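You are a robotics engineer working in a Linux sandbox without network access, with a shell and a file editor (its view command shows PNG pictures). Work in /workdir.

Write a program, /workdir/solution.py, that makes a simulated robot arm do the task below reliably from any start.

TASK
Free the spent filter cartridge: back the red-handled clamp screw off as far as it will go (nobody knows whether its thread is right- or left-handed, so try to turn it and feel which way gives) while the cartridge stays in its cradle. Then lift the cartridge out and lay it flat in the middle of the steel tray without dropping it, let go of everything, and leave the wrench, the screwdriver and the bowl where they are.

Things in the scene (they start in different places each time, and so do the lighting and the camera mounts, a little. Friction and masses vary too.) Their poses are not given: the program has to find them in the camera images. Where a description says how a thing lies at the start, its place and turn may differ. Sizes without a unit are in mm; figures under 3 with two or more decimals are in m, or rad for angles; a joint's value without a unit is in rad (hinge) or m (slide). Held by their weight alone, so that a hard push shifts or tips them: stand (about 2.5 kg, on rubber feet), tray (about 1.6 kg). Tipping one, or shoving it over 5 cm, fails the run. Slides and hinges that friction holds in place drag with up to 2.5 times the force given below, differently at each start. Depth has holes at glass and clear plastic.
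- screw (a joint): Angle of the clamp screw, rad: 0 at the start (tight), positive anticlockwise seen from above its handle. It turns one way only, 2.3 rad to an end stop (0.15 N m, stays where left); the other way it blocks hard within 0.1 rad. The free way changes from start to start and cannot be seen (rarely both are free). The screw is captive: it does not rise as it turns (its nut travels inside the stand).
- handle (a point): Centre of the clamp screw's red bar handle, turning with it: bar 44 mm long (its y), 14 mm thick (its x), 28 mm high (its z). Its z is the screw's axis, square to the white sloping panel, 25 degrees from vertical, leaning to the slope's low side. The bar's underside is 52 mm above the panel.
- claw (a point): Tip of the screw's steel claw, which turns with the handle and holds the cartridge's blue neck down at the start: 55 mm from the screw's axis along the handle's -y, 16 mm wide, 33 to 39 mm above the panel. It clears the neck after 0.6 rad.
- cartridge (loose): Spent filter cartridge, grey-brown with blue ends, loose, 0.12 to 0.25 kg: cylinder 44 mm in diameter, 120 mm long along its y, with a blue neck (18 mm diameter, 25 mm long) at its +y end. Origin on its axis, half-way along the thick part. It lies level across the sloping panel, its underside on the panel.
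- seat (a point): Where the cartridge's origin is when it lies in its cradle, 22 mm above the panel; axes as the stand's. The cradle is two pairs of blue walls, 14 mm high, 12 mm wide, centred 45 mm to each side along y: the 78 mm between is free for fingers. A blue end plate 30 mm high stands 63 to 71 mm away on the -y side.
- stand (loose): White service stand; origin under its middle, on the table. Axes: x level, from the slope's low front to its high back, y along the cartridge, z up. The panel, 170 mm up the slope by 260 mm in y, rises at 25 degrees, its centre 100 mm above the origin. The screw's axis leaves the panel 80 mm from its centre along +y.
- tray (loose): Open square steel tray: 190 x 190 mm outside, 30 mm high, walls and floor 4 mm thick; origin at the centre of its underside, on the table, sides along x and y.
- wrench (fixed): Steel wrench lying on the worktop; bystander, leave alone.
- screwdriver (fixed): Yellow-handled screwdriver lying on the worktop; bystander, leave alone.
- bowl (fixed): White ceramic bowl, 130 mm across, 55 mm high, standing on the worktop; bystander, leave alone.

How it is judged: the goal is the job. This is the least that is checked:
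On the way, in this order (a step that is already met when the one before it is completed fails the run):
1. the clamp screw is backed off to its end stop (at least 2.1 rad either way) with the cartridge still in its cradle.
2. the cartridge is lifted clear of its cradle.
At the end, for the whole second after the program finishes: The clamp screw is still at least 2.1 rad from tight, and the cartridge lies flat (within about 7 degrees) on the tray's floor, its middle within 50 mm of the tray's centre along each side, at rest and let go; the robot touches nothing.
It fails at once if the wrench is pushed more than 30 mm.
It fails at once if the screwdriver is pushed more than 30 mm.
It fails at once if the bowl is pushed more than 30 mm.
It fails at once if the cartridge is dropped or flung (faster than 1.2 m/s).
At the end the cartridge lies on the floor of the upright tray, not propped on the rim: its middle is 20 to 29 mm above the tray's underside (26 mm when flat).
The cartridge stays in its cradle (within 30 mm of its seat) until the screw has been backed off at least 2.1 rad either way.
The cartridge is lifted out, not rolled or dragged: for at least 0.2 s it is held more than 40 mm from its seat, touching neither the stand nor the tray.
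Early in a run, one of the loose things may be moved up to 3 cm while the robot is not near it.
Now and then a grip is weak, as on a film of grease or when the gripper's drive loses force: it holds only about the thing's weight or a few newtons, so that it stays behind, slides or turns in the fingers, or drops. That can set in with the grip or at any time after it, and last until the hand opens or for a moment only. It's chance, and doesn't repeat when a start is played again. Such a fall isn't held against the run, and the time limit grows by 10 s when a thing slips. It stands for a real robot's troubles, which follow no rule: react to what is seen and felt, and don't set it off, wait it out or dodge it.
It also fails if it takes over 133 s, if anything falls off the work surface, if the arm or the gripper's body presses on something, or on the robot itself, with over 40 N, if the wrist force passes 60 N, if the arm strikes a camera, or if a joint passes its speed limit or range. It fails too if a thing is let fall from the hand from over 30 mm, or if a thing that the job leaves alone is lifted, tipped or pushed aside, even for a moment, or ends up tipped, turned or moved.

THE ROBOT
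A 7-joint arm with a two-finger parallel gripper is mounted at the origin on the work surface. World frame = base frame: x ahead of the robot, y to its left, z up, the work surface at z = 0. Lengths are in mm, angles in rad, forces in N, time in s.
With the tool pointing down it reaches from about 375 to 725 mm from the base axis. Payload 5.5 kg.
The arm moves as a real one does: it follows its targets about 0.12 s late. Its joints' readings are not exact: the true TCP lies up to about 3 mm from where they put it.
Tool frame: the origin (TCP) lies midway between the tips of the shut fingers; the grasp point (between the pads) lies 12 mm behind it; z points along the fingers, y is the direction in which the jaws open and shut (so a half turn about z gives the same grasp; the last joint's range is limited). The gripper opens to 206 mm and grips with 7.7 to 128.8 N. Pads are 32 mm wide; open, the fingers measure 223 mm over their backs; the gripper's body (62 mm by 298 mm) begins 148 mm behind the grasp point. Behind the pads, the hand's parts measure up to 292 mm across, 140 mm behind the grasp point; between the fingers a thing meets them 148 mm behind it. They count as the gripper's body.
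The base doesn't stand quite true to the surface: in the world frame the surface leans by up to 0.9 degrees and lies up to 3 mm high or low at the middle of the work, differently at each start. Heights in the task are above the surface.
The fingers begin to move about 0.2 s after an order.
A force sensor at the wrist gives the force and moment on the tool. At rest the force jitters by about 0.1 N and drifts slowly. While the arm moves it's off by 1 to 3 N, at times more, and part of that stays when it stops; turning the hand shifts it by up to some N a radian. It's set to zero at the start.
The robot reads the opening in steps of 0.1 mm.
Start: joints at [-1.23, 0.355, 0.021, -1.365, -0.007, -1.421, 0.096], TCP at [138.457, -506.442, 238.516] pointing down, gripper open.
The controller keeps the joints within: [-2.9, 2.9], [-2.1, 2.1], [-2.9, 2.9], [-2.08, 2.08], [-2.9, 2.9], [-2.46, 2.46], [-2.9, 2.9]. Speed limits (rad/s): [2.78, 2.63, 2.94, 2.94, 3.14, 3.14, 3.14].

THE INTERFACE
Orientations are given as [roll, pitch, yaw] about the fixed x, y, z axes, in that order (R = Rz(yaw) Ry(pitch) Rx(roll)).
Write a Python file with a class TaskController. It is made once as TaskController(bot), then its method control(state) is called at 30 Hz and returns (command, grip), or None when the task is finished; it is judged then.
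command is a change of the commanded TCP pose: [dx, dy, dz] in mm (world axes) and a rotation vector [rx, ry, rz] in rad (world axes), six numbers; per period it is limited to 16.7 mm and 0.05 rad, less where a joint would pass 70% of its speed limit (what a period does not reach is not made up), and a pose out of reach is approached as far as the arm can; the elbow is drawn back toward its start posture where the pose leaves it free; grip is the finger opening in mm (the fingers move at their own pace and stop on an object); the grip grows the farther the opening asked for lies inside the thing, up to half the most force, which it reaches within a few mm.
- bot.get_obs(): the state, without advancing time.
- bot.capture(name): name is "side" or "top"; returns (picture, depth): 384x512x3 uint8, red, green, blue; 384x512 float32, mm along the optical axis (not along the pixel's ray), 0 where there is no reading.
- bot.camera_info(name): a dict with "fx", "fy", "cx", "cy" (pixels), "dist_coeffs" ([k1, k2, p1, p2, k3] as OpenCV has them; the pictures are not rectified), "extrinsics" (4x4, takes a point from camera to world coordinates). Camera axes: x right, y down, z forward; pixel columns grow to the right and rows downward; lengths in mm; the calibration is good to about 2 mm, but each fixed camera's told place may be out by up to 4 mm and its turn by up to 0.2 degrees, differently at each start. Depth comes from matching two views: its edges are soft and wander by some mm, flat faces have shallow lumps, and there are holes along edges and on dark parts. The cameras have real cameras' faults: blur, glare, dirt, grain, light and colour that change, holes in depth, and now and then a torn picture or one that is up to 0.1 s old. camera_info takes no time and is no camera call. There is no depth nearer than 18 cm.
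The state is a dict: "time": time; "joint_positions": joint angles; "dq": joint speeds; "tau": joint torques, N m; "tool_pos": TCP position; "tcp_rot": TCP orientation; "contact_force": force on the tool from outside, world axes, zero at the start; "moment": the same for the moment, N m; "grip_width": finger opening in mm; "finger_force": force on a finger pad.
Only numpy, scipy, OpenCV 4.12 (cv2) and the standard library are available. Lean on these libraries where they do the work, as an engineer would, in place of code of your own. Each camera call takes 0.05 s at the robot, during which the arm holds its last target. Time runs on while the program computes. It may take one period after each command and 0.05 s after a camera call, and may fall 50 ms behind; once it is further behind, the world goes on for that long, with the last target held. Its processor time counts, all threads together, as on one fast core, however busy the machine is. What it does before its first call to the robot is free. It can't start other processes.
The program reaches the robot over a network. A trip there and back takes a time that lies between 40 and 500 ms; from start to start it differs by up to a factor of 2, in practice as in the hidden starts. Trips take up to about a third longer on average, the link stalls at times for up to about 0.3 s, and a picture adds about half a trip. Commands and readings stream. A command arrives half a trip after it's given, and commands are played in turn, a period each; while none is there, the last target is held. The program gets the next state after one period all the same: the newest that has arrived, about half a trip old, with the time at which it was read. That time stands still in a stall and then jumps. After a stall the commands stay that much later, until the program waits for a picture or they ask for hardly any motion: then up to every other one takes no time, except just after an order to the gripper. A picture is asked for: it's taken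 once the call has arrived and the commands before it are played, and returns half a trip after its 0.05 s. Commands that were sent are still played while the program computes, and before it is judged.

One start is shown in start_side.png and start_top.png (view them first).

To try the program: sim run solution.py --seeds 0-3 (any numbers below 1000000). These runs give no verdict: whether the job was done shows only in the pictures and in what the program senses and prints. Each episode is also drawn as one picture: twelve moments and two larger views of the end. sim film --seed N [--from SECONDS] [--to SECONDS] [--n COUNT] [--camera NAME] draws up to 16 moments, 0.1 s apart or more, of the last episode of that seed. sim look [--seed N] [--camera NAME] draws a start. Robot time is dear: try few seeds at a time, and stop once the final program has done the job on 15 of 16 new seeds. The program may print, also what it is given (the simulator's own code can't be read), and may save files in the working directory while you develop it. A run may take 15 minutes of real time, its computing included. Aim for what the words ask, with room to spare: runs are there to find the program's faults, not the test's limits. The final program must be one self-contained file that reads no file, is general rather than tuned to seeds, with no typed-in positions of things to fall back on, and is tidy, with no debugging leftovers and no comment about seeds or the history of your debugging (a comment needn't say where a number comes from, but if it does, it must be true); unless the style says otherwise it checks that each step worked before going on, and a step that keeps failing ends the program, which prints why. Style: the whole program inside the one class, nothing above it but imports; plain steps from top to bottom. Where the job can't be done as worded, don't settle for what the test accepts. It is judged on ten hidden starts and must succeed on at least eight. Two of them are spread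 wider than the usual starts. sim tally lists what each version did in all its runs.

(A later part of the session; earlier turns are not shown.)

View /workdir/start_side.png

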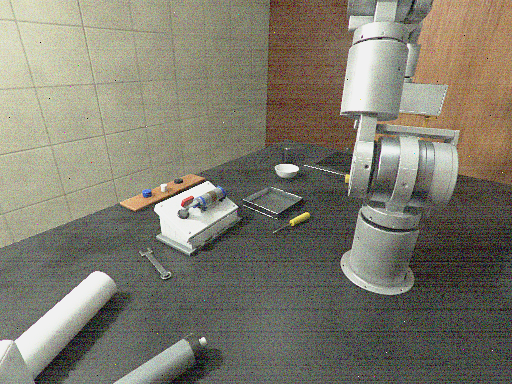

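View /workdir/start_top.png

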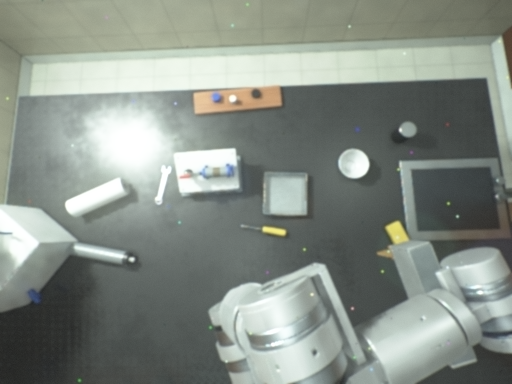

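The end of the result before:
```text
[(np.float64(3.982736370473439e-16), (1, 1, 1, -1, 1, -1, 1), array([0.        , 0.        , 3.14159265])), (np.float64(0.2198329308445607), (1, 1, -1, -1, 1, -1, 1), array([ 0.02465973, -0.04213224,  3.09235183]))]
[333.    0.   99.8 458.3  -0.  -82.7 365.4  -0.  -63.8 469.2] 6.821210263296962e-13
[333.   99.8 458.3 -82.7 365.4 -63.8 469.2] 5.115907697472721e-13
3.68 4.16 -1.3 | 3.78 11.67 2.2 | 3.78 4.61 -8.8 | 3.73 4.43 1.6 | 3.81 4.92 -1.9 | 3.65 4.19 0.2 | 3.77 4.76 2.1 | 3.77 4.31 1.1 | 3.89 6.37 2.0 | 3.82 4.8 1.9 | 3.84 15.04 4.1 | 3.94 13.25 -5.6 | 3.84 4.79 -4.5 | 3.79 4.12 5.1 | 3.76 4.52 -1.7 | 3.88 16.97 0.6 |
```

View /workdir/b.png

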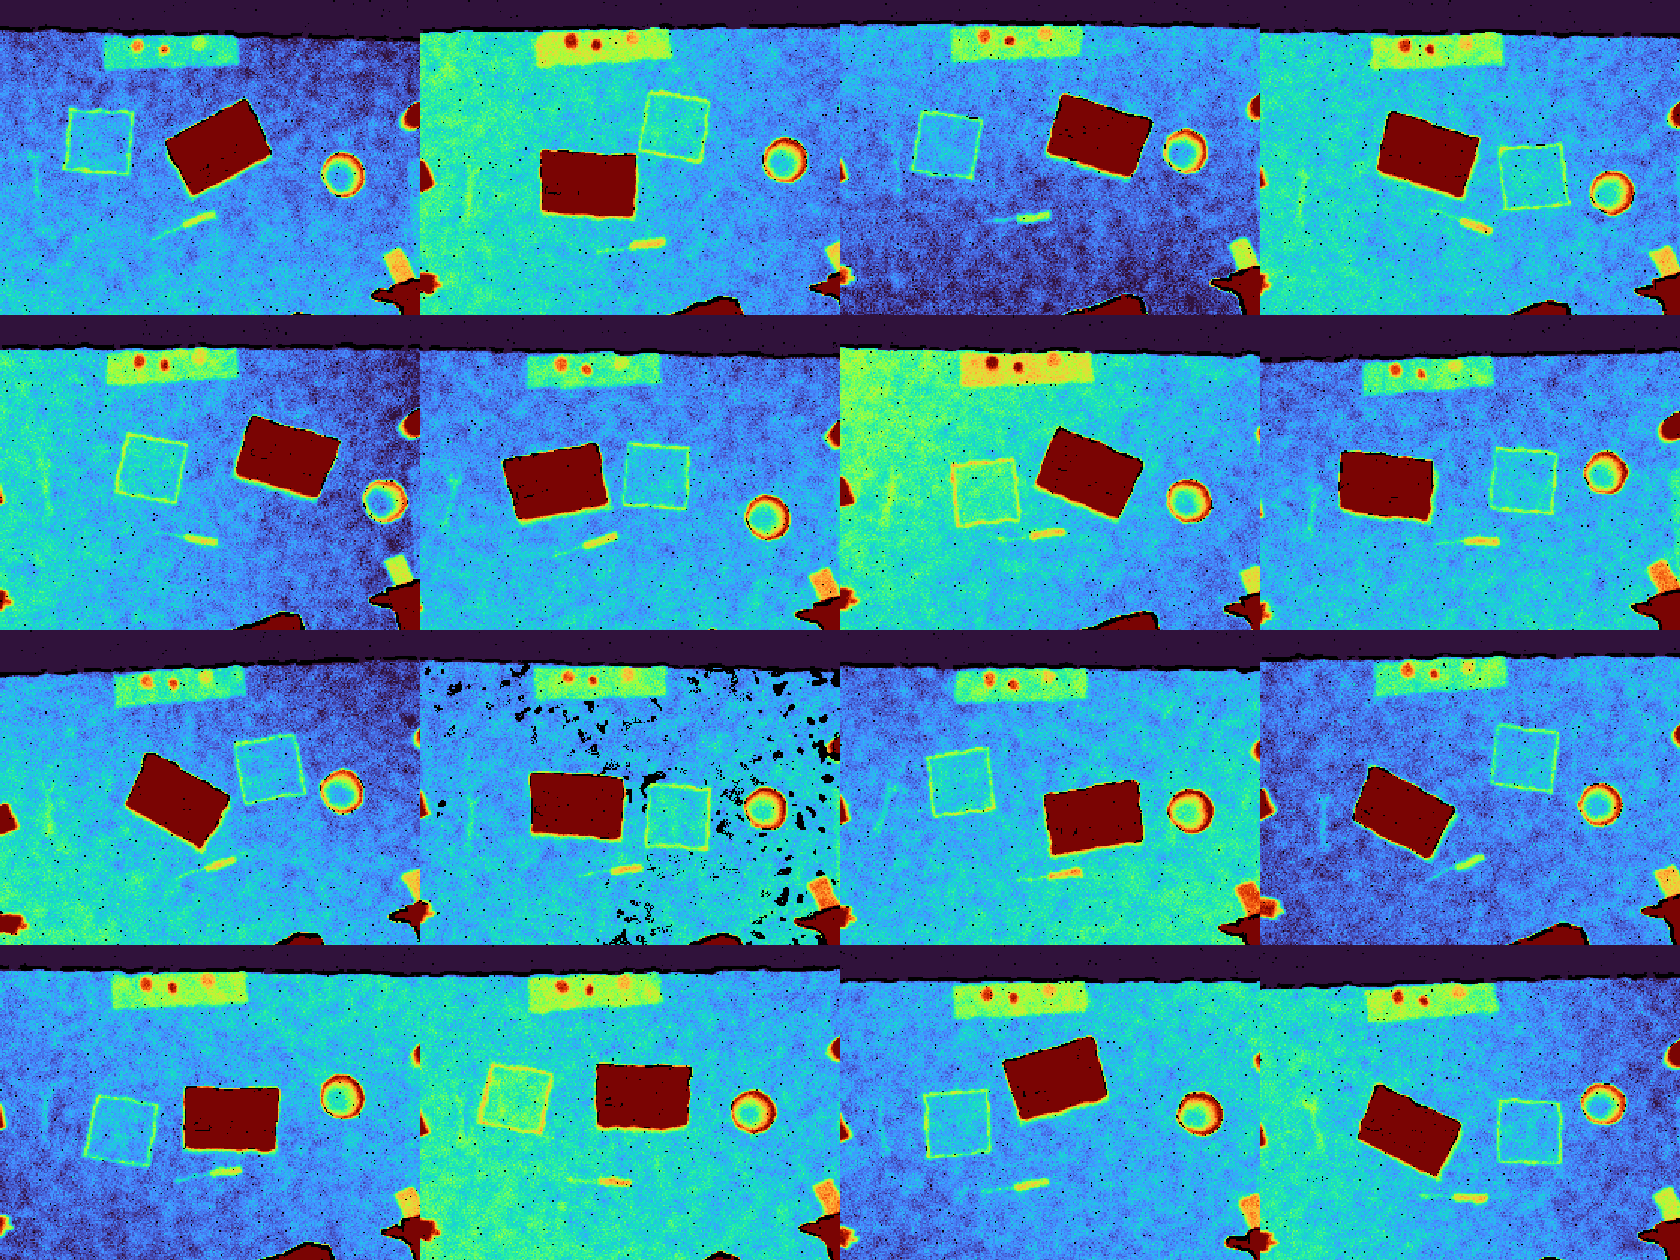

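```bash
cd /workdir; cat > p1.py <<'E'
import numpy as np,cv2,pickle,glob,time
from scipy.optimize import least_squares
from scipy.special import expit
from scipy.spatial.transform import Rotation as Ro
def cloud(dep,info):
    v,u=np.mgrid[:384,:512]
    K=np.array([[info['fx'],0,info['cx']],[0,info['fy'],info['cy']],[0,0,1]])
    n=cv2.undistortPoints(np.stack([u,v],-1).reshape(-1,1,2).astype(np.float32),K,info['dist_coeffs']).reshape(384,512,2)
    T=info['extrinsics'];rays=np.dstack([n,np.ones((384,512))])@T[:3,:3].T
    return T[:3,3]+rays*np.where(dep>0,dep,np.nan)[...,None],rays,T[:3,3]
def plane(p,tols):
    A=np.c_[p[:,:2],np.ones(len(p))];k=np.ones(len(p),bool)
    for t in tols:
        c=np.linalg.lstsq(A[k],p[k,2],rcond=None)[0];k=abs(A@c-p[:,2])<t
    return c,k
def stand(W,rays,eye):
    r=np.hypot(W[...,0],W[...,1]);zone=(r>250)&(r<850)&(W[...,0]>200)&(abs(W[...,1])<500)
    c,k=plane(W[zone&(abs(W[...,2])<25)][::3],(15,10,7,7))
    h=W[...,2]-W[...,0]*c[0]-W[...,1]*c[1]-c[2]
    up=np.array([-c[0],-c[1],1]);up/=np.linalg.norm(up)
    n,lab,st,_=cv2.connectedComponentsWithStats((zone&(h>58)&(h<200)).astype(np.uint8))
    i=1+np.argmax(st[1:,4]);p=W[lab==i]
    pc,k=plane(p,(20,12,8,6,6,6))
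    yaw=np.arctan2(pc[1]-c[1],pc[0]-c[0]);mid=p.mean(0)
    lean=Ro.align_vectors([up],[[0,0,1]])[0]
    fr=lambda y:(lean*Ro.from_euler('ZY',[y,-np.radians(25)])).as_matrix()
    N=fr(yaw)[:,2];off=np.mean(p[k]@N)
    near=np.isfinite(h)
    hit=eye+rays*((off-eye@N)/(rays@N))[...,None]
    near&=np.linalg.norm(hit-mid,axis=2)<190
    d=W[near]@N-off;hit=hit[near]
    on=np.clip(1+(d+5)/25,0,1)
    def cen(x): return np.r_[x[:2],(off-N[:2]@x[:2])/N[2]]
    def res(x):
        q=(hit-cen(x))@fr(x[2])
        return expit((85+x[3]-abs(q[:,0]))/3)*expit((130+x[3]-abs(q[:,1]))/3)-on
    x=least_squares(res,[*mid[:2],yaw,0],x_scale=[1,1,.01,1]).x
    C=cen(x)
    return C,fr(x[2]),x,yaw,np.degrees(np.arctan(np.hypot(pc[0]-c[0],pc[1]-c[1]))),C[2]-c@np.r_[C[:2],1]
if __name__=='__main__':
  np.set_printoptions(precision=1,suppress=True,linewidth=200)
  allq=[];out=[]
  for f in sorted(glob.glob('data/g*.pkl')):
    d=pickle.load(open(f,'rb'))
    for j in range(2):
        im,dep=d['top'][j];W,rays,eye=cloud(dep,d['info']['top']);t=time.time()
        C,R,x,y0,sl,hh=stand(W,rays,eye)
        H=C+R@[0,80,66];o=[]
        for cam in('top','side'):
            im,dep=d[cam][j];W2,rays,eye=cloud(dep,d['info'][cam])
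            Hc=C+R@[0,80,70]
            rr=rays/np.linalg.norm(rays,axis=2,keepdims=True)
            dist=np.linalg.norm(np.cross(rr,Hc-eye),axis=2)
            a=im.astype(float);red=(a[...,0]-np.maximum(a[...,1],a[...,2]))*(dist<45)
            w=np.clip(red-.5*np.sort(red.ravel())[-8],0,None);ray=(rays*w[...,None]).sum((0,1))
            P=eye+ray*((Hc-eye)@R[:,2])/(ray@R[:,2]);o.append((P-Hc)@R[:,:2])
        print(C,'yaw %.1f %.1f gr %.1f slope %.1f h %.1f'%(np.degrees(x[2]),np.degrees(y0),x[3],sl,hh),*o)
        q=((W-C)@R).reshape(-1,3);allq.append(q[(abs(q[:,0])<100)&(abs(q[:,1])<150)])
    out.append((C,R))
  pickle.dump(out,open('data/stands.pk','wb'))
  q=np.vstack(allq)
  print([(y,round(np.median(q[(abs(q[:,0]+2)<6)&(abs(q[:,1]-y)<2),2]))) for y in range(-132,120,4)])
  print([(x,round(np.median(q[(abs(q[:,0]-x)<2)&(abs(q[:,1]+45)<25),2]))) for x in range(-88,92,4)])
  print([(x,round(np.median(q[(abs(q[:,0]-x)<2)&(abs(q[:,1]-80)<12),2]))) for x in range(-40,42,4)])
E
python3 p1.py
```

```text
[625.5 -98.2  95.3] yaw 29.9 29.4 gr 0.2 slope 24.9 h 99.4 [2.5 0.3] [-1.1 -1.4]
[626.  -98.3  95.4] yaw 29.8 29.9 gr -0.8 slope 25.2 h 99.6 [1.8 0.6] [-1.7 -2.6]
[505.4  81.4 103.5] yaw -3.7 -4.0 gr -1.3 slope 24.3 h 100.2 [1.2 0.4] [1.3 6.3]
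[505.8  81.8 103.8] yaw -3.8 -4.4 gr -1.4 slope 24.9 h 100.6 [ 0.2 -0.1] [0.8 5.6]
[ 634.2 -200.8   96. ] yaw -16.5 -17.3 gr -0.4 slope 24.8 h 100.7 [ 2.  -0.3] [8.4 4.6]
[ 634.2 -201.1   95.9] yaw -17.1 -17.8 gr -1.0 slope 25.1 h 100.4 [ 1.1 -0.3] [8.4 3.8]
[599.   64.9 102.6] yaw -17.5 -17.0 gr -0.5 slope 25.2 h 100.4 [-0.7  1.1] [-2.5  1.2]
[599.   63.6 102.5] yaw -17.1 -16.1 gr -0.4 slope 25.0 h 100.4 [-0.6  2.7] [-2.5  2.8]
[ 630.  -291.3   94.5] yaw -16.9 -17.3 gr -1.4 slope 25.3 h 99.4 [3.  1.3] [5.8 5. ]
[ 630.6 -290.9   94.4] yaw -16.9 -17.8 gr -2.2 slope 25.2 h 99.2 [2.7 0.7] [5.7 4.4]
[575.  136.9  98.5] yaw 11.4 12.4 gr -1.1 slope 24.7 h 99.8 [ 1.3 -2.5] [ 7.9 -1.8]
[574.5 137.3  98.6] yaw 11.1 11.8 gr -1.3 slope 24.7 h 100.0 [ 1.6 -3.3] [ 7.5 -1.5]
[ 594.7 -148.6  101.9] yaw -21.8 -22.7 gr -1.3 slope 24.5 h 99.0 [ 4.9 -2.2] [ 1.8 10.4]
[ 595.2 -149.   102.3] yaw -22.6 -22.8 gr -1.5 slope 24.8 h 99.5 [ 2.9 -2.2] [0.3 9.9]
[579.6 169.2  98.6] yaw -8.2 -8.4 gr -1.1 slope 24.9 h 100.0 [0.9 2.5] [7.9 2.8]
[580.  168.6  98.9] yaw -8.4 -7.8 gr -1.0 slope 24.7 h 100.1 [0.3 2.4] [6.1 3.7]
[561.5  62.  101. ] yaw -31.7 -32.1 gr -0.5 slope 24.8 h 100.7 [ 1.4 -1.3] [5.6 7.5]
[561.3  61.7 100.6] yaw -31.8 -32.0 gr -0.6 slope 24.6 h 100.3 [ 1.4 -1.1] [6.3 7.7]
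[536.4  97.3 101.4] yaw -2.5 -3.9 gr -0.9 slope 24.7 h 100.8 [-0.2  3. ] [2.1 5.1]
[536.9  97.8 101.2] yaw -2.6 -3.8 gr -1.0 slope 24.5 h 100.6 [-0.9  2.5] [1.9 4.1]
[ 522.  -172.4  102.8] yaw 10.4 11.1 gr -1.4 slope 24.5 h 99.5 [1.7 1.3] [-8.9 30.1]
[ 522.1 -171.6  103.1] yaw 10.2 10.1 gr -1.5 slope 24.5 h 100.1 [ 1.1 -0.6] [-9.6 29.5]
[496.  155.6  94.9] yaw -28.2 -28.1 gr -0.1 slope 25.1 h 100.5 [-3.7  4.1] [11.2  6.3]
[496.4 156.4  95.3] yaw -27.7 -28.1 gr 0.1 slope 25.0 h 101.0 [-2.2  2.6] [9.2 5.9]
[ 530.5 -103.5   98.7] yaw -0.6 -0.7 gr -1.3 slope 25.3 h 100.8 [ 0.3 -1.7] [5.7 5.9]
[ 530.2 -103.2   98.4] yaw -0.5 0.2 gr -1.2 slope 25.4 h 100.3 [ 0.7 -1.9] [6.3 4.9]
[599.3 -86.5 104.4] yaw -2.0 -2.1 gr -0.7 slope 24.3 h 100.4 [ 1.5 -0.4] [-7.6  6.2]
[599.5 -86.3 104.6] yaw -2.0 -2.8 gr -1.3 slope 24.8 h 100.6 [ 0.9 -0.1] [-8.  6.]
[673.7 -58.3  99.9] yaw 16.9 16.9 gr -0.9 slope 25.1 h 99.4 [3.3 1.4] [2.7 4.3]
[674.  -58.1 100.3] yaw 17.3 17.3 gr -1.0 slope 25.2 h 99.6 [3.4 1. ] [2.6 4.6]
[527.2 115.7 103.3] yaw -27.6 -27.8 gr -1.1 slope 24.8 h 101.5 [-0.3  1.3] [-0.3  2.2]
[526.8 115.4 103.2] yaw -27.8 -27.2 gr -1.5 slope 24.5 h 101.5 [-0.3  1.7] [-0.1  2.5]
[(-132, -61), (-128, -12), (-124, 1), (-120, 716), (-116, 733), (-112, 747), (-108, 752), (-104, 754), (-100, 353), (-96, 48), (-92, 746), (-88, 46), (-84, 45), (-80, 45), (-76, 45), (-72, 46), (-68, 48), (-64, 709), (-60, 767), (-56, 47), (-52, 47), (-48, 717), (-44, 47), (-40, 46), (-36, 48), (-32, 49), (-28, 47), (-24, 46), (-20, 806), (-16, 45), (-12, 45), (-8, 44), (-4, 45), (0, 45), (4, 46), (8, 45), (12, 46), (16, 41), (20, 35), (24, 34), (28, 37), (32, 39), (36, 39), (40, 41), (44, 42), (48, 42), (52, 44), (56, 50), (60, 58), (64, 77), (68, 727), (72, 740), (76, 82), (80, 82), (84, 81), (88, 79), (92, 77), (96, 73), (100, 64), (104, 62), (108, 44), (112, 15), (116, 650)]
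[(-88, 843), (-84, 828), (-80, 820), (-76, 815), (-72, 792), (-68, 786), (-64, 782), (-60, 774), (-56, 761), (-52, 797), (-48, 804), (-44, 797), (-40, 800), (-36, 791), (-32, 797), (-28, 798), (-24, 801), (-20, 799), (-16, 800), (-12, 44), (-8, 47), (-4, 786), (0, 45), (4, 44), (8, 43), (12, 40), (16, 34), (20, 20), (24, 4), (28, 2), (32, 2), (36, 2), (40, 3), (44, 4), (48, 3), (52, 1), (56, -1), (60, -1), (64, -1), (68, -2), (72, -3), (76, -18), (80, -21), (84, -148), (88, -152)]
[(-40, 1), (-36, 4), (-32, 688), (-28, 802), (-24, 800), (-20, 799), (-16, 798), (-12, 793), (-8, 784), (-4, 770), (0, 82), (4, 71), (8, 45), (12, 20), (16, 9), (20, 5), (24, 2), (28, 1), (32, 2), (36, 2), (40, 2)]
```

```bash
cd /workdir; cat > ik.py <<'E'
import numpy as np,pickle
from scipy.spatial.transform import Rotation as Ro
from scipy.optimize import least_squares
sg=(1,1,1,-1,1,-1,1);off={1:(0,99.8,458.3),3:(0,-82.7,365.4),5:(0,-63.8,469.2)}
def fk(q):
    r=Ro.identity();p=np.array([0,0,333.])
    for i in range(7):
        r=r*Ro.from_euler('zy'[i%2],q[i]*sg[i])
        if i in off:p=p+r.apply(off[i])
    return p,r*Ro.from_euler('z',np.pi)
lim=np.array([2.9,2.1,2.9,2.08,2.9,2.46,6])
def ik(p,R,w=.02,free4=False):
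    q0=np.array([np.arctan2(p[1],p[0]),.1,0,-1.7,0,-1.1,0]);l=lim.copy()
    if free4:l[3]=3
    def f(q):
        a,b=fk(q);return np.r_[a-p,300*(b*R.inv()).as_rotvec(),w*q[2]]
    s=least_squares(f,q0,bounds=(-l,l));return s.x,np.linalg.norm(s.fun[:6])
if __name__=='__main__':
  np.set_printoptions(precision=2,suppress=True,linewidth=200)
  S=pickle.load(open('data/stands.pk','rb'))
  for x,y,a in((460,0,0),(480,0,0),(500,0,0),(470,100,.3),(470,-100,0)): S.append((np.array([x,y,100]),Ro.from_euler('ZY',[a,-.436]).as_matrix()))
  for C,R in S:
    T=Ro.from_matrix(R)*Ro.from_euler('xyz',[np.pi,0,-np.pi/2])
    print(C.round(),*ik(C+R@[0,80,56],T,5,True),*ik(C+R@[0,-45,10],T,5,True)[:1], round(ik(C+R@[0,80,56],T)[1],1),round(ik(C+R@[0,-45,10],T)[1],1))
E
python3 ik.py
python3 -c "
import pickle,glob,cv2,numpy as np
fs=sorted(glob.glob('data/g*.pkl'))
cv2.imwrite('a.png',np.vstack([np.hstack([cv2.resize(pickle.load(open(fs[i+j],'rb'))['side'][0][0][140:270,130:330,::-1],None,fx=2,fy=2) for j in range(4)]) for i in range(0,16,4)]))"
```

View /workdir/a.png

```text
[626. -98.  95.] [-0.24  0.25 -0.   -1.83  0.42 -0.79  0.55] 2.3823188744614033e-13 [-0.39  0.52  0.   -1.56  0.46 -0.85  0.4 ] 0.0 0.0
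[506.  82. 104.] [ 0.65  0.07 -0.   -2.2  -0.51 -0.59  2.68] 2.3932458451150894e-13 [ 0.29  0.08 -0.   -2.33 -0.42 -0.35  2.3 ] 0.0 0.0
[ 634. -201.   96.] [-0.03  0.3  -0.   -1.89 -0.22 -0.52  2.  ] 1.0112853576537024e-13 [-0.31  0.39 -0.   -1.86  0.03 -0.44  1.54] 0.0 0.0
[599.  64. 103.] [ 0.54  0.32 -0.   -1.88 -0.5  -0.71  2.75] 1.022069605487696e-12 [ 0.29  0.26 -0.   -2.1  -0.53 -0.46  2.6 ] 0.0 0.0
[ 631. -291.   94.] [-0.24  0.34 -0.   -1.78 -0.02 -0.58  1.64] 7.436890012770515e-12 [-0.5   0.47 -0.   -1.69  0.18 -0.57  1.24] 0.0 0.0
[574. 137.  99.] [ 0.58  0.18 -0.   -2.04 -0.31 -0.54  2.19] 1.4492685839540273e-12 [ 0.26  0.25 -0.   -2.05 -0.06 -0.41  1.69] 0.0 0.0
[ 595. -149.  102.] [ 0.11  0.24 -0.   -1.97 -0.37 -0.56  2.36] 1.5609724128500873e-13 [-0.18  0.28 -0.   -2.04 -0.2  -0.4   1.95] 0.0 0.0
[580. 169.  99.] [ 0.72  0.34 -0.   -1.85 -0.5  -0.73  2.78] 1.0646033252165432e-12 [ 0.48  0.28 -0.   -2.09 -0.56 -0.48  2.66] 0.0 0.0
[561.  62. 101.] [ 0.6   0.37 -0.   -1.8  -0.52 -0.86  3.05] 3.4467579304221334e-13 [ 0.42  0.25 -0.   -2.14 -0.64 -0.6   3.05] 0.0 0.0
[537.  98. 101.] [ 0.64  0.15 -0.   -2.1  -0.49 -0.6   2.62] 1.028801843906592e-12 [ 0.31  0.15 -0.   -2.23 -0.41 -0.38  2.28] 0.0 0.0
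[ 522. -172.  103.] [-0.28  0.04 -0.   -2.09  0.3  -0.64  0.91] 1.5824861377050193e-12 [-0.54  0.29 -0.   -1.89  0.44 -0.68  0.54] 0.0 0.0
[496. 156.  95.] [ 0.86  0.35 -0.   -1.87 -0.56 -0.9   3.27] 9.940123790682696e-14 [ 0.71  0.21 -0.   -2.24 -0.71 -0.66  3.33] 0.0 0.0
[ 530. -103.   98.] [ 0.09  0.02 -0.   -2.21 -0.1  -0.47  1.75] 2.708767986170249e-13 [-0.3   0.19 -0.   -2.1   0.28 -0.44  1.05] 0.0 0.0
[600. -86. 105.] [ 0.12  0.17 -0.   -2.01 -0.11 -0.54  1.81] 9.317773521826398e-13 [-0.2   0.29 -0.   -1.94  0.16 -0.49  1.28] 0.0 0.0
[674. -58. 100.] [-0.    0.28 -0.   -1.83  0.21 -0.62  1.12] 1.4297405384778409e-13 [-0.23  0.48 -0.   -1.63  0.35 -0.67  0.8 ] 0.0 0.0
[527. 115. 103.] [ 0.74  0.33 -0.   -1.87 -0.54 -0.86  3.14] 4.3197579837903745e-13 [ 0.56  0.2  -0.   -2.21 -0.67 -0.61  3.15] 0.0 0.0
[460   0 100] [ 0.49 -0.11 -0.   -2.37 -0.4  -0.53  2.38] 2.7894108249333984e-13 [ 0.01 -0.01 -0.   -2.36 -0.01 -0.35  1.58] 0.0 0.0
[480   0 100] [ 0.46 -0.07 -0.   -2.33 -0.39 -0.52  2.33] 4.444815723238822e-12 [ 0.01  0.04 -0.   -2.31 -0.01 -0.35  1.58] 0.0 0.0
[500   0 100] [ 0.43 -0.02 -0.   -2.28 -0.37 -0.51  2.29] 2.9590776170623606e-13 [ 0.01  0.08 -0.   -2.27 -0.01 -0.36  1.58] 0.0 0.0
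[470 100 100] [ 0.61 -0.09 -0.   -2.33 -0.28 -0.5   2.1 ] 4.162353614221283e-13 [ 0.15  0.06 -0.   -2.26  0.17 -0.4   1.28] 0.0 0.0
[ 470 -100  100] [ 0.11 -0.12 -0.   -2.32 -0.09 -0.5   1.75] 1.6793168292643344e-13 [-0.35  0.09 -0.   -2.2   0.33 -0.47  0.95] 0.0 0.0
```

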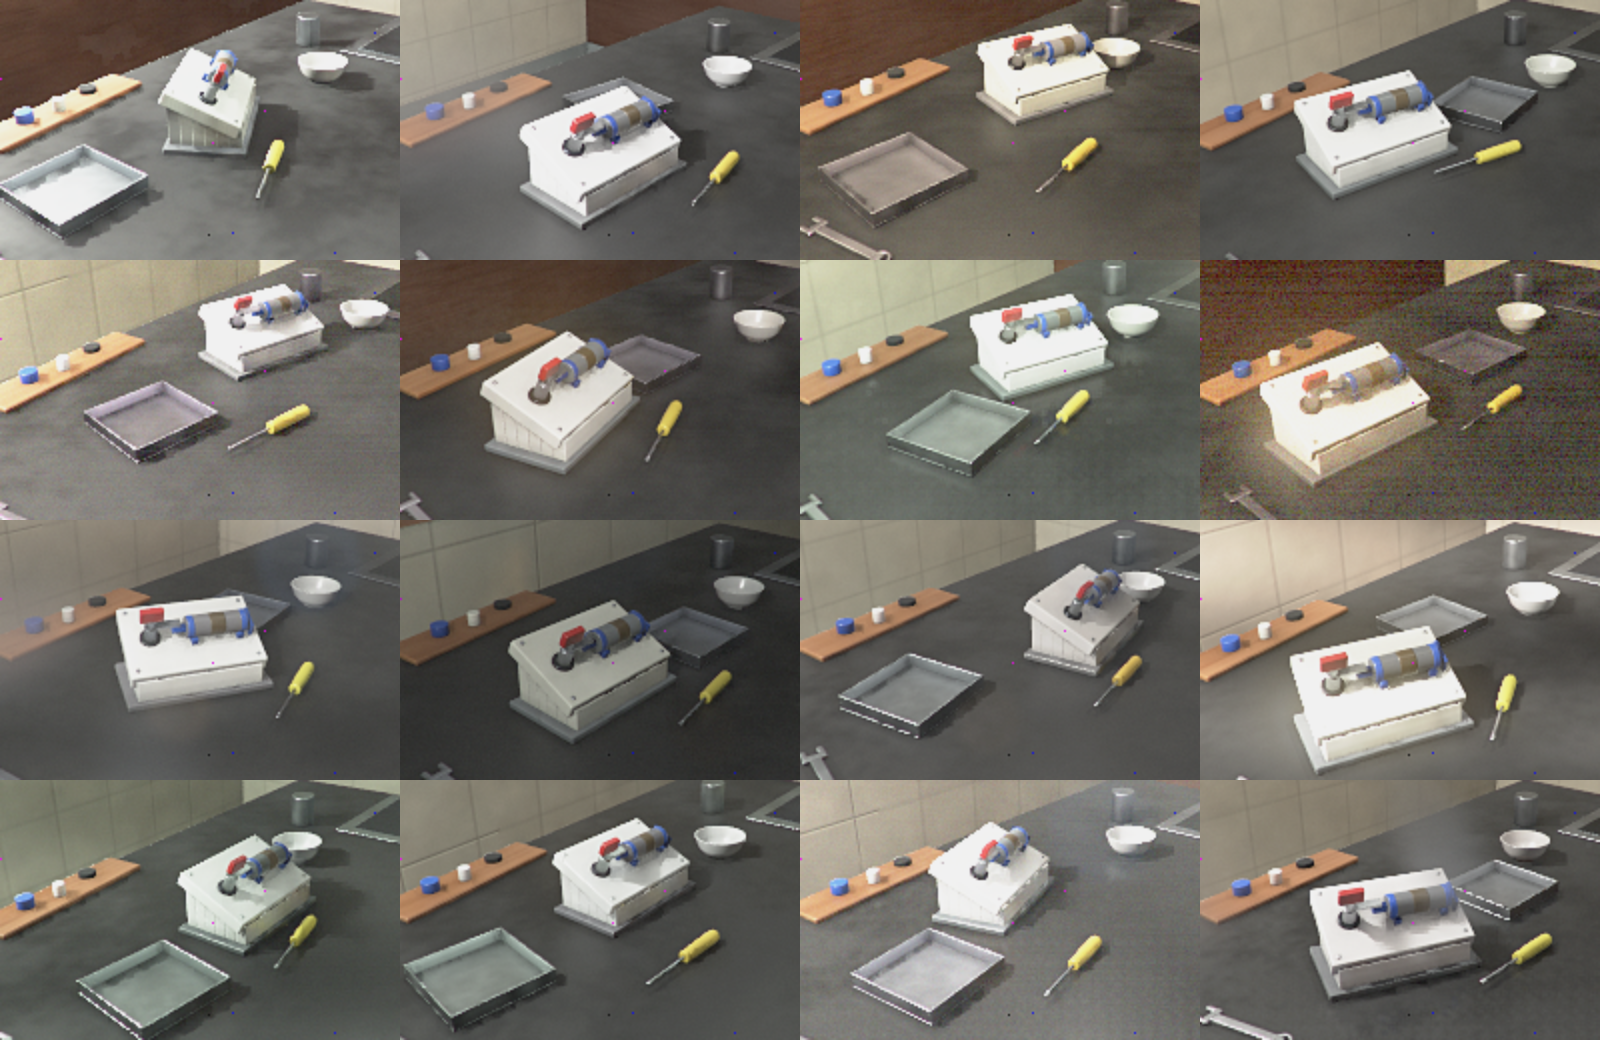

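```bash
cd /workdir; cat > ik2.py <<'E'
from ik import *
np.set_printoptions(precision=2,suppress=True,linewidth=200)
S=pickle.load(open('data/stands.pk','rb'));S=[S[i] for i in(1,9,11,12)]
for x,y,a in((460,0,0),(480,0,0),(470,100,.3),(470,-100,0)): S.append((np.array([x,y,100]),Ro.from_euler('ZY',[a,-.436]).as_matrix()))
for C,R in S:
    T=Ro.from_matrix(R)*Ro.from_euler('xyz',[np.pi,0,-np.pi/2])
    print(C.round(),ik(C+R@[0,80,56],T,1)[0],ik(C+R@[0,-45,10],T,1)[0])
E
python3 ik2.py
cat > ex.py <<'E'
import numpy as np, pickle,cv2
from scipy.spatial.transform import Rotation as Ro
E
sed -n '2,/^if __name/p' p1.py | head -n -1 >> ex.py; cat >> ex.py <<'E'
class TaskController:
    def __init__(s,bot):
        s.bot=bot; s.g=s.run(); s.log=[]; s.grip=206; s.tag=''
    def control(s,st):
        s.st=st
        c=next(s.g,None)
        if c is None:
            pickle.dump(s.log,open('data/ex.pkl','wb'));return None
        s.log.append((st,c,s.grip,s.tag))
        return c,s.grip
    def mv(s,p,R,T,w=35):
        rv=(R*s.R.inv()).as_rotvec();n=int(T*30);d=np.array(p)-s.p
        u=np.diff((1-np.cos(np.linspace(0,np.pi,n+1)))/2)
        for k in u: yield np.r_[d*k,rv*k]
        s.p=np.array(p,float);s.R=R
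        for i in range(w): yield np.zeros(6)
        s.pr()
    def pr(s):
        R=s.R.as_matrix();st=s.st
        print(s.tag,'%.1f'%st['time'],((st['tool_pos']-s.p)@R).round(1),(s.R.inv()*Ro.from_euler('xyz',st['tcp_rot'])).as_rotvec().round(3),st['joint_positions'].round(2),(st['contact_force']@R).round(1),(st['moment']@R).round(2),round(st['grip_width'],1),round(st['finger_force'],1))
    def run(s):
        np.set_printoptions(suppress=True,linewidth=200)
        s.p=s.st['tool_pos'];s.R=Ro.from_euler('xyz',s.st['tcp_rot'])
        C,R,*_=stand(*cloud(s.bot.capture('top')[1],s.bot.camera_info('top')));print(C)
        T=Ro.from_matrix(R)*Ro.from_euler('xyz',[np.pi,0,-np.pi/2])
        s.grip=0
        yield from s.mv([450,-300,260],Ro.from_euler('xyz',[np.pi,0,-1.5]),2,0)
        yield from s.mv(C+R@[0,80,140],T,2.5)
        yield from s.mv(C+R@[0,80,92],T,1.5)
        s.tag='top';f0=s.st['contact_force']
        while (s.st['contact_force']-f0)@R[:,2]<4 and (s.p-C)@R[:,2]>68:
            s.p=s.p-R[:,2]*.15; yield np.r_[-R[:,2]*.15,0,0,0]
        yield from s.mv(s.p,T,.1)
        s.tag='up';yield from s.mv(s.p+R[:,2]*10,T,.5)
        s.grip=44
        yield from s.mv(s.p,T,.1)
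        s.tag='dn';yield from s.mv(C+R@[0,80,57],T,1)
        s.tag='close'
        while s.grip>13:
            s.grip-=.3; yield np.zeros(6)
        yield from s.mv(s.p,T,.1)
        for dx in(1,-2,1):
            s.tag='dx';yield from s.mv(s.p+R[:,0]*dx,T,.2)
        for a in(.04,.04,.04,.04,-.16,-.04,-.04,-.04,-.04):
            s.tag='rot%.2f'%a;yield from s.mv(s.p,s.R*Ro.from_euler('z',a),.3,25)
        s.grip=50;s.tag='free'
        yield from s.mv(s.p,T,.1)
        yield from s.mv(C+R@[0,80,130],T,1)
        s.grip=70
        yield from s.mv(C+R@[0,-45,100],T,1.5)
        yield from s.mv(C+R@[0,-45,50],T,1.5)
        yield from s.mv(C+R@[0,-45,150],T,1.5)
        T=Ro.from_euler('y',-.436)*Ro.from_euler('xyz',[np.pi,0,-np.pi/2])
        yield from s.mv([450,-30,250],T,1.5)
        yield from s.mv([420,-30,190],T,1.5)
        yield from s.mv([390,-30,140],T,1.5)
E
sim run ex.py --seeds 1
```

```text
[506.  82. 104.] [ 1.1   0.2  -0.48 -2.08 -0.35 -0.56  2.55] [ 0.96  0.36 -0.77 -2.08  0.29 -0.39  1.67]
[537.  98. 101.] [ 0.71  0.17 -0.09 -2.08 -0.46 -0.6   2.59] [ 0.73  0.3  -0.47 -2.08 -0.03 -0.39  1.94]
[496. 156.  95.] [ 0.86  0.35  0.   -1.87 -0.56 -0.9   3.27] [ 1.2   0.41 -0.57 -2.08 -0.36 -0.57  3.04]
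[ 530. -103.   98.] [ 0.61  0.17 -0.54 -2.08  0.09 -0.47  1.6 ] [-0.25  0.2  -0.05 -2.08  0.31 -0.45  1.03]
[460   0 100] [ 1.55  0.43 -1.21 -2.08  0.43 -0.53  1.69] [ 0.82  0.39 -0.99 -2.08  0.78 -0.51  0.87]
[480   0 100] [ 1.42  0.34 -1.05 -2.08  0.21 -0.5   1.86] [ 0.69  0.32 -0.8  -2.08  0.58 -0.45  1.06]
[470 100 100] [ 1.62  0.33 -1.1  -2.08  0.34 -0.5   1.62] [ 0.73  0.27 -0.66 -2.08  0.55 -0.47  0.94]
[ 470 -100  100] [ 1.17  0.3  -1.13 -2.08  0.46 -0.53  1.34] [ 0.05  0.21 -0.46 -2.08  0.53 -0.52  0.77]
seed 1: ran (57.72 s, 0.1 s of it while the program computed)
  peaks (forces smoothed over 0.04 s; joint_speed as a share of its limit): {'wrist_N': 49.55, 'joint_speed': 0.72}
  printed:
    [625.46625433 -98.16409026  95.25282425]
     2.5 [21.  38.6  0.4] [ 0.006  0.003 -0.024] [-0.67  0.32  0.13 -1.36 -0.04 -1.46  0.94] [-0.3 -0.4  0.4] [ 0.06 -0.05  0.  ] 0.4 0.0
     6.2 [ 1.1 -0.4 -0.4] [0.001 0.003 0.   ] [-0.33  0.12  0.03 -1.77  0.37 -0.98  0.59] [-0.5  0.2 -0.5] [-0.97  0.03  0.01] 0.4 0.0
     8.8 [ 0.1  0.7 -0. ] [-0.001  0.001  0.001] [-0.25  0.2  -0.02 -1.8   0.41 -0.87  0.56] [-0.4 -0.3 -0.5] [-0.96  0.02 -0.  ] 0.4 0.0
    top 12.5 [ 0.7 -0.1 -1.9] [0.001 0.002 0.001] [-0.22  0.22 -0.05 -1.8   0.42 -0.85  0.55] [ -7.8  -2.4 -47.9] [-0.32 -2.31 -0.03] 0.4 23.8
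    up 14.2 [ 0.2 -0.3 -0.4] [ 0.     0.001 -0.   ] [-0.22  0.21 -0.06 -1.79  0.42 -0.88  0.55] [-0.5 -0.2 -0.1] [-0.95 -0.   -0.01] 0.4 0.0
    up 15.4 [ 0.9 -0.1 -0.8] [0.    0.002 0.001] [-0.22  0.21 -0.06 -1.79  0.42 -0.88  0.55] [-0.2  0.1 -0.1] [-0.96  0.   -0.01] 44.0 0.0
    dn 17.6 [ 0.  -0.2 -0.3] [-0.     0.001 -0.   ] [-0.21  0.26 -0.04 -1.82  0.44 -0.8   0.53] [-0.5  0.  -0.4] [-0.96  0.01  0.  ] 44.0 0.0
    close 22.3 [ 0.5  0.1 -0.4] [-0.     0.001  0.001] [-0.21  0.26 -0.05 -1.82  0.44 -0.8   0.53] [-1.8  5.3  1.7] [-2.86 -0.69  0.18] 13.8 45.8
    dx 23.7 [ 0.2 -0.2 -0.6] [0.    0.001 0.   ] [-0.21  0.26 -0.05 -1.82  0.44 -0.8   0.53] [ 0.5  7.3 15.6] [-3.6   0.1   0.19] 13.8 46.1
    dx 25.1 [-0.3 -1.2 -0.3] [-0.001  0.    -0.005] [-0.21  0.26 -0.05 -1.82  0.44 -0.8   0.53] [ 1.6 -0.1 12.7] [-1.27  0.65 -0.17] 13.8 45.4
    dx 26.4 [-0.3 -0.2 -0.3] [-0.001  0.    -0.005] [-0.21  0.26 -0.05 -1.82  0.44 -0.8   0.53] [ 1.7  0.1 12.7] [-1.27  0.66 -0.17] 13.8 45.4
    rot0.04 27.6 [ 0.7  0.6 -0.7] [-0.     0.001 -0.003] [-0.21  0.26 -0.05 -1.82  0.44 -0.8   0.57] [-4.1  2.1 11.8] [-1.74 -1.29 -0.16] 13.8 45.4
    rot0.04 28.7 [ 0.7  0.8 -0.8] [ 0.     0.002 -0.001] [-0.2   0.26 -0.05 -1.82  0.45 -0.8   0.61] [-0.6 -3.   8.3] [-0.23 -0.27 -0.19] 13.8 45.3
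    rot0.04 29.8 [ 0.8  0.6 -0.8] [ 0.     0.002 -0.005] [-0.2   0.26 -0.06 -1.82  0.45 -0.8   0.64] [-3.  -2.2  4.6] [-0.39 -0.79 -1.19] 13.8 47.3
    rot0.04 31.0 [ 1.   0.1 -0.6] [ 0.     0.002 -0.   ] [-0.19  0.27 -0.06 -1.81  0.45 -0.8   0.69] [-1.   0.8  2.7] [-1.24  0.04 -1.9 ] 14.1 56.7
    rot-0.16 32.1 [ 0.5 -1.   0.4] [ 0.    -0.002  0.011] [-0.21  0.27 -0.04 -1.82  0.44 -0.8   0.54] [ -4.5   7.9 -30.6] [-3.61 -0.64  0.19] 13.8 46.2
    rot-0.04 33.2 [ 0.5 -0.8  0.5] [ 0.    -0.002  0.011] [-0.21  0.27 -0.04 -1.82  0.44 -0.8   0.5 ] [ -4.9   7.5 -34.3] [-3.52 -0.82  0.19] 13.8 46.2
    rot-0.04 34.4 [ 0.5 -0.7  0.4] [-0.    -0.002  0.011] [-0.21  0.26 -0.04 -1.82  0.44 -0.8   0.46] [ -4.1   8.7 -30.9] [-3.97 -0.75  0.17] 13.8 46.4
    rot-0.04 35.5 [ 0.5 -0.6  0.5] [-0.    -0.002  0.011] [-0.22  0.26 -0.04 -1.82  0.44 -0.8   0.42] [ -4.5   8.7 -34.9] [-4.07 -0.77  0.17] 13.8 46.5
    rot-0.04 36.6 [ 0.6 -0.4  0.5] [ 0.    -0.002  0.012] [-0.22  0.26 -0.04 -1.82  0.44 -0.8   0.38] [ -5.9   8.7 -35.5] [-4.12 -1.22  0.19] 13.8 46.5
    free 37.9 [ 0.  -0.2 -0.4] [ 0.     0.    -0.029] [-0.2   0.27 -0.05 -1.82  0.45 -0.8   0.5 ] [-0.2 -0.3 -0.1] [-0.97  0.01 -0.  ] 50.0 0.0
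    free 40.1 [ 1.8  0.5 -1. ] [ 0.     0.003 -0.028] [-0.23  0.16 -0.08 -1.75  0.4  -0.97  0.53] [-0.3  0.2 -0.4] [-0.97  0.03 -0.01] 50.0 0.0
    free 42.8 [-1.   0.7 -0.2] [-0.002 -0.002 -0.03 ] [-0.46  0.39  0.02 -1.51  0.41 -1.03  0.4 ] [-0.7  0.2 -0.2] [-0.98 -0.02 -0.01] 70.0 0.0
    free 45.4 [-1.  -1.   0.8] [ 0.001 -0.002 -0.029] [-0.46  0.44  0.07 -1.56  0.4  -0.92  0.41] [-0.2 -0.8 -0.2] [-0.94  0.01 -0.01] 70.0 0.0
    free 48.1 [ 0.9 -0.3 -0.9] [ 0.     0.002 -0.03 ] [-0.53  0.32  0.06 -1.48  0.38 -1.13  0.43] [-0.1 -0.5 -0.5] [-0.95  0.02 -0.01] 70.0 0.0
    free 50.8 [ 2.1  0.2 -0.3] [-0.001  0.003 -0.026] [ 0.22 -0.2  -0.12 -2.07 -0.09 -0.84  1.68] [ 0.3  0.8 -1.6] [-0.96  0.03  0.02] 70.0 0.0
    free 53.4 [  3.7 -24.6  -4.8] [-0.025 -0.008 -0.03 ] [ 1.16 -0.08 -0.9  -2.07 -0.23 -0.73  1.93] [ 0.2  1.  -1.3] [-0.91  0.04  0.01] 70.0 0.0
    free 56.1 [  3.4 -19.    0.5] [-0.044 -0.013 -0.029] [ 1.19  0.38 -1.3  -2.07  0.65 -0.65  1.06] [-0.2  1.  -0.9] [-0.87  0.05  0.01] 70.0 0.0
seed 1 drawn, picture: /workdir/pics/film_18_1.png
1 run
```

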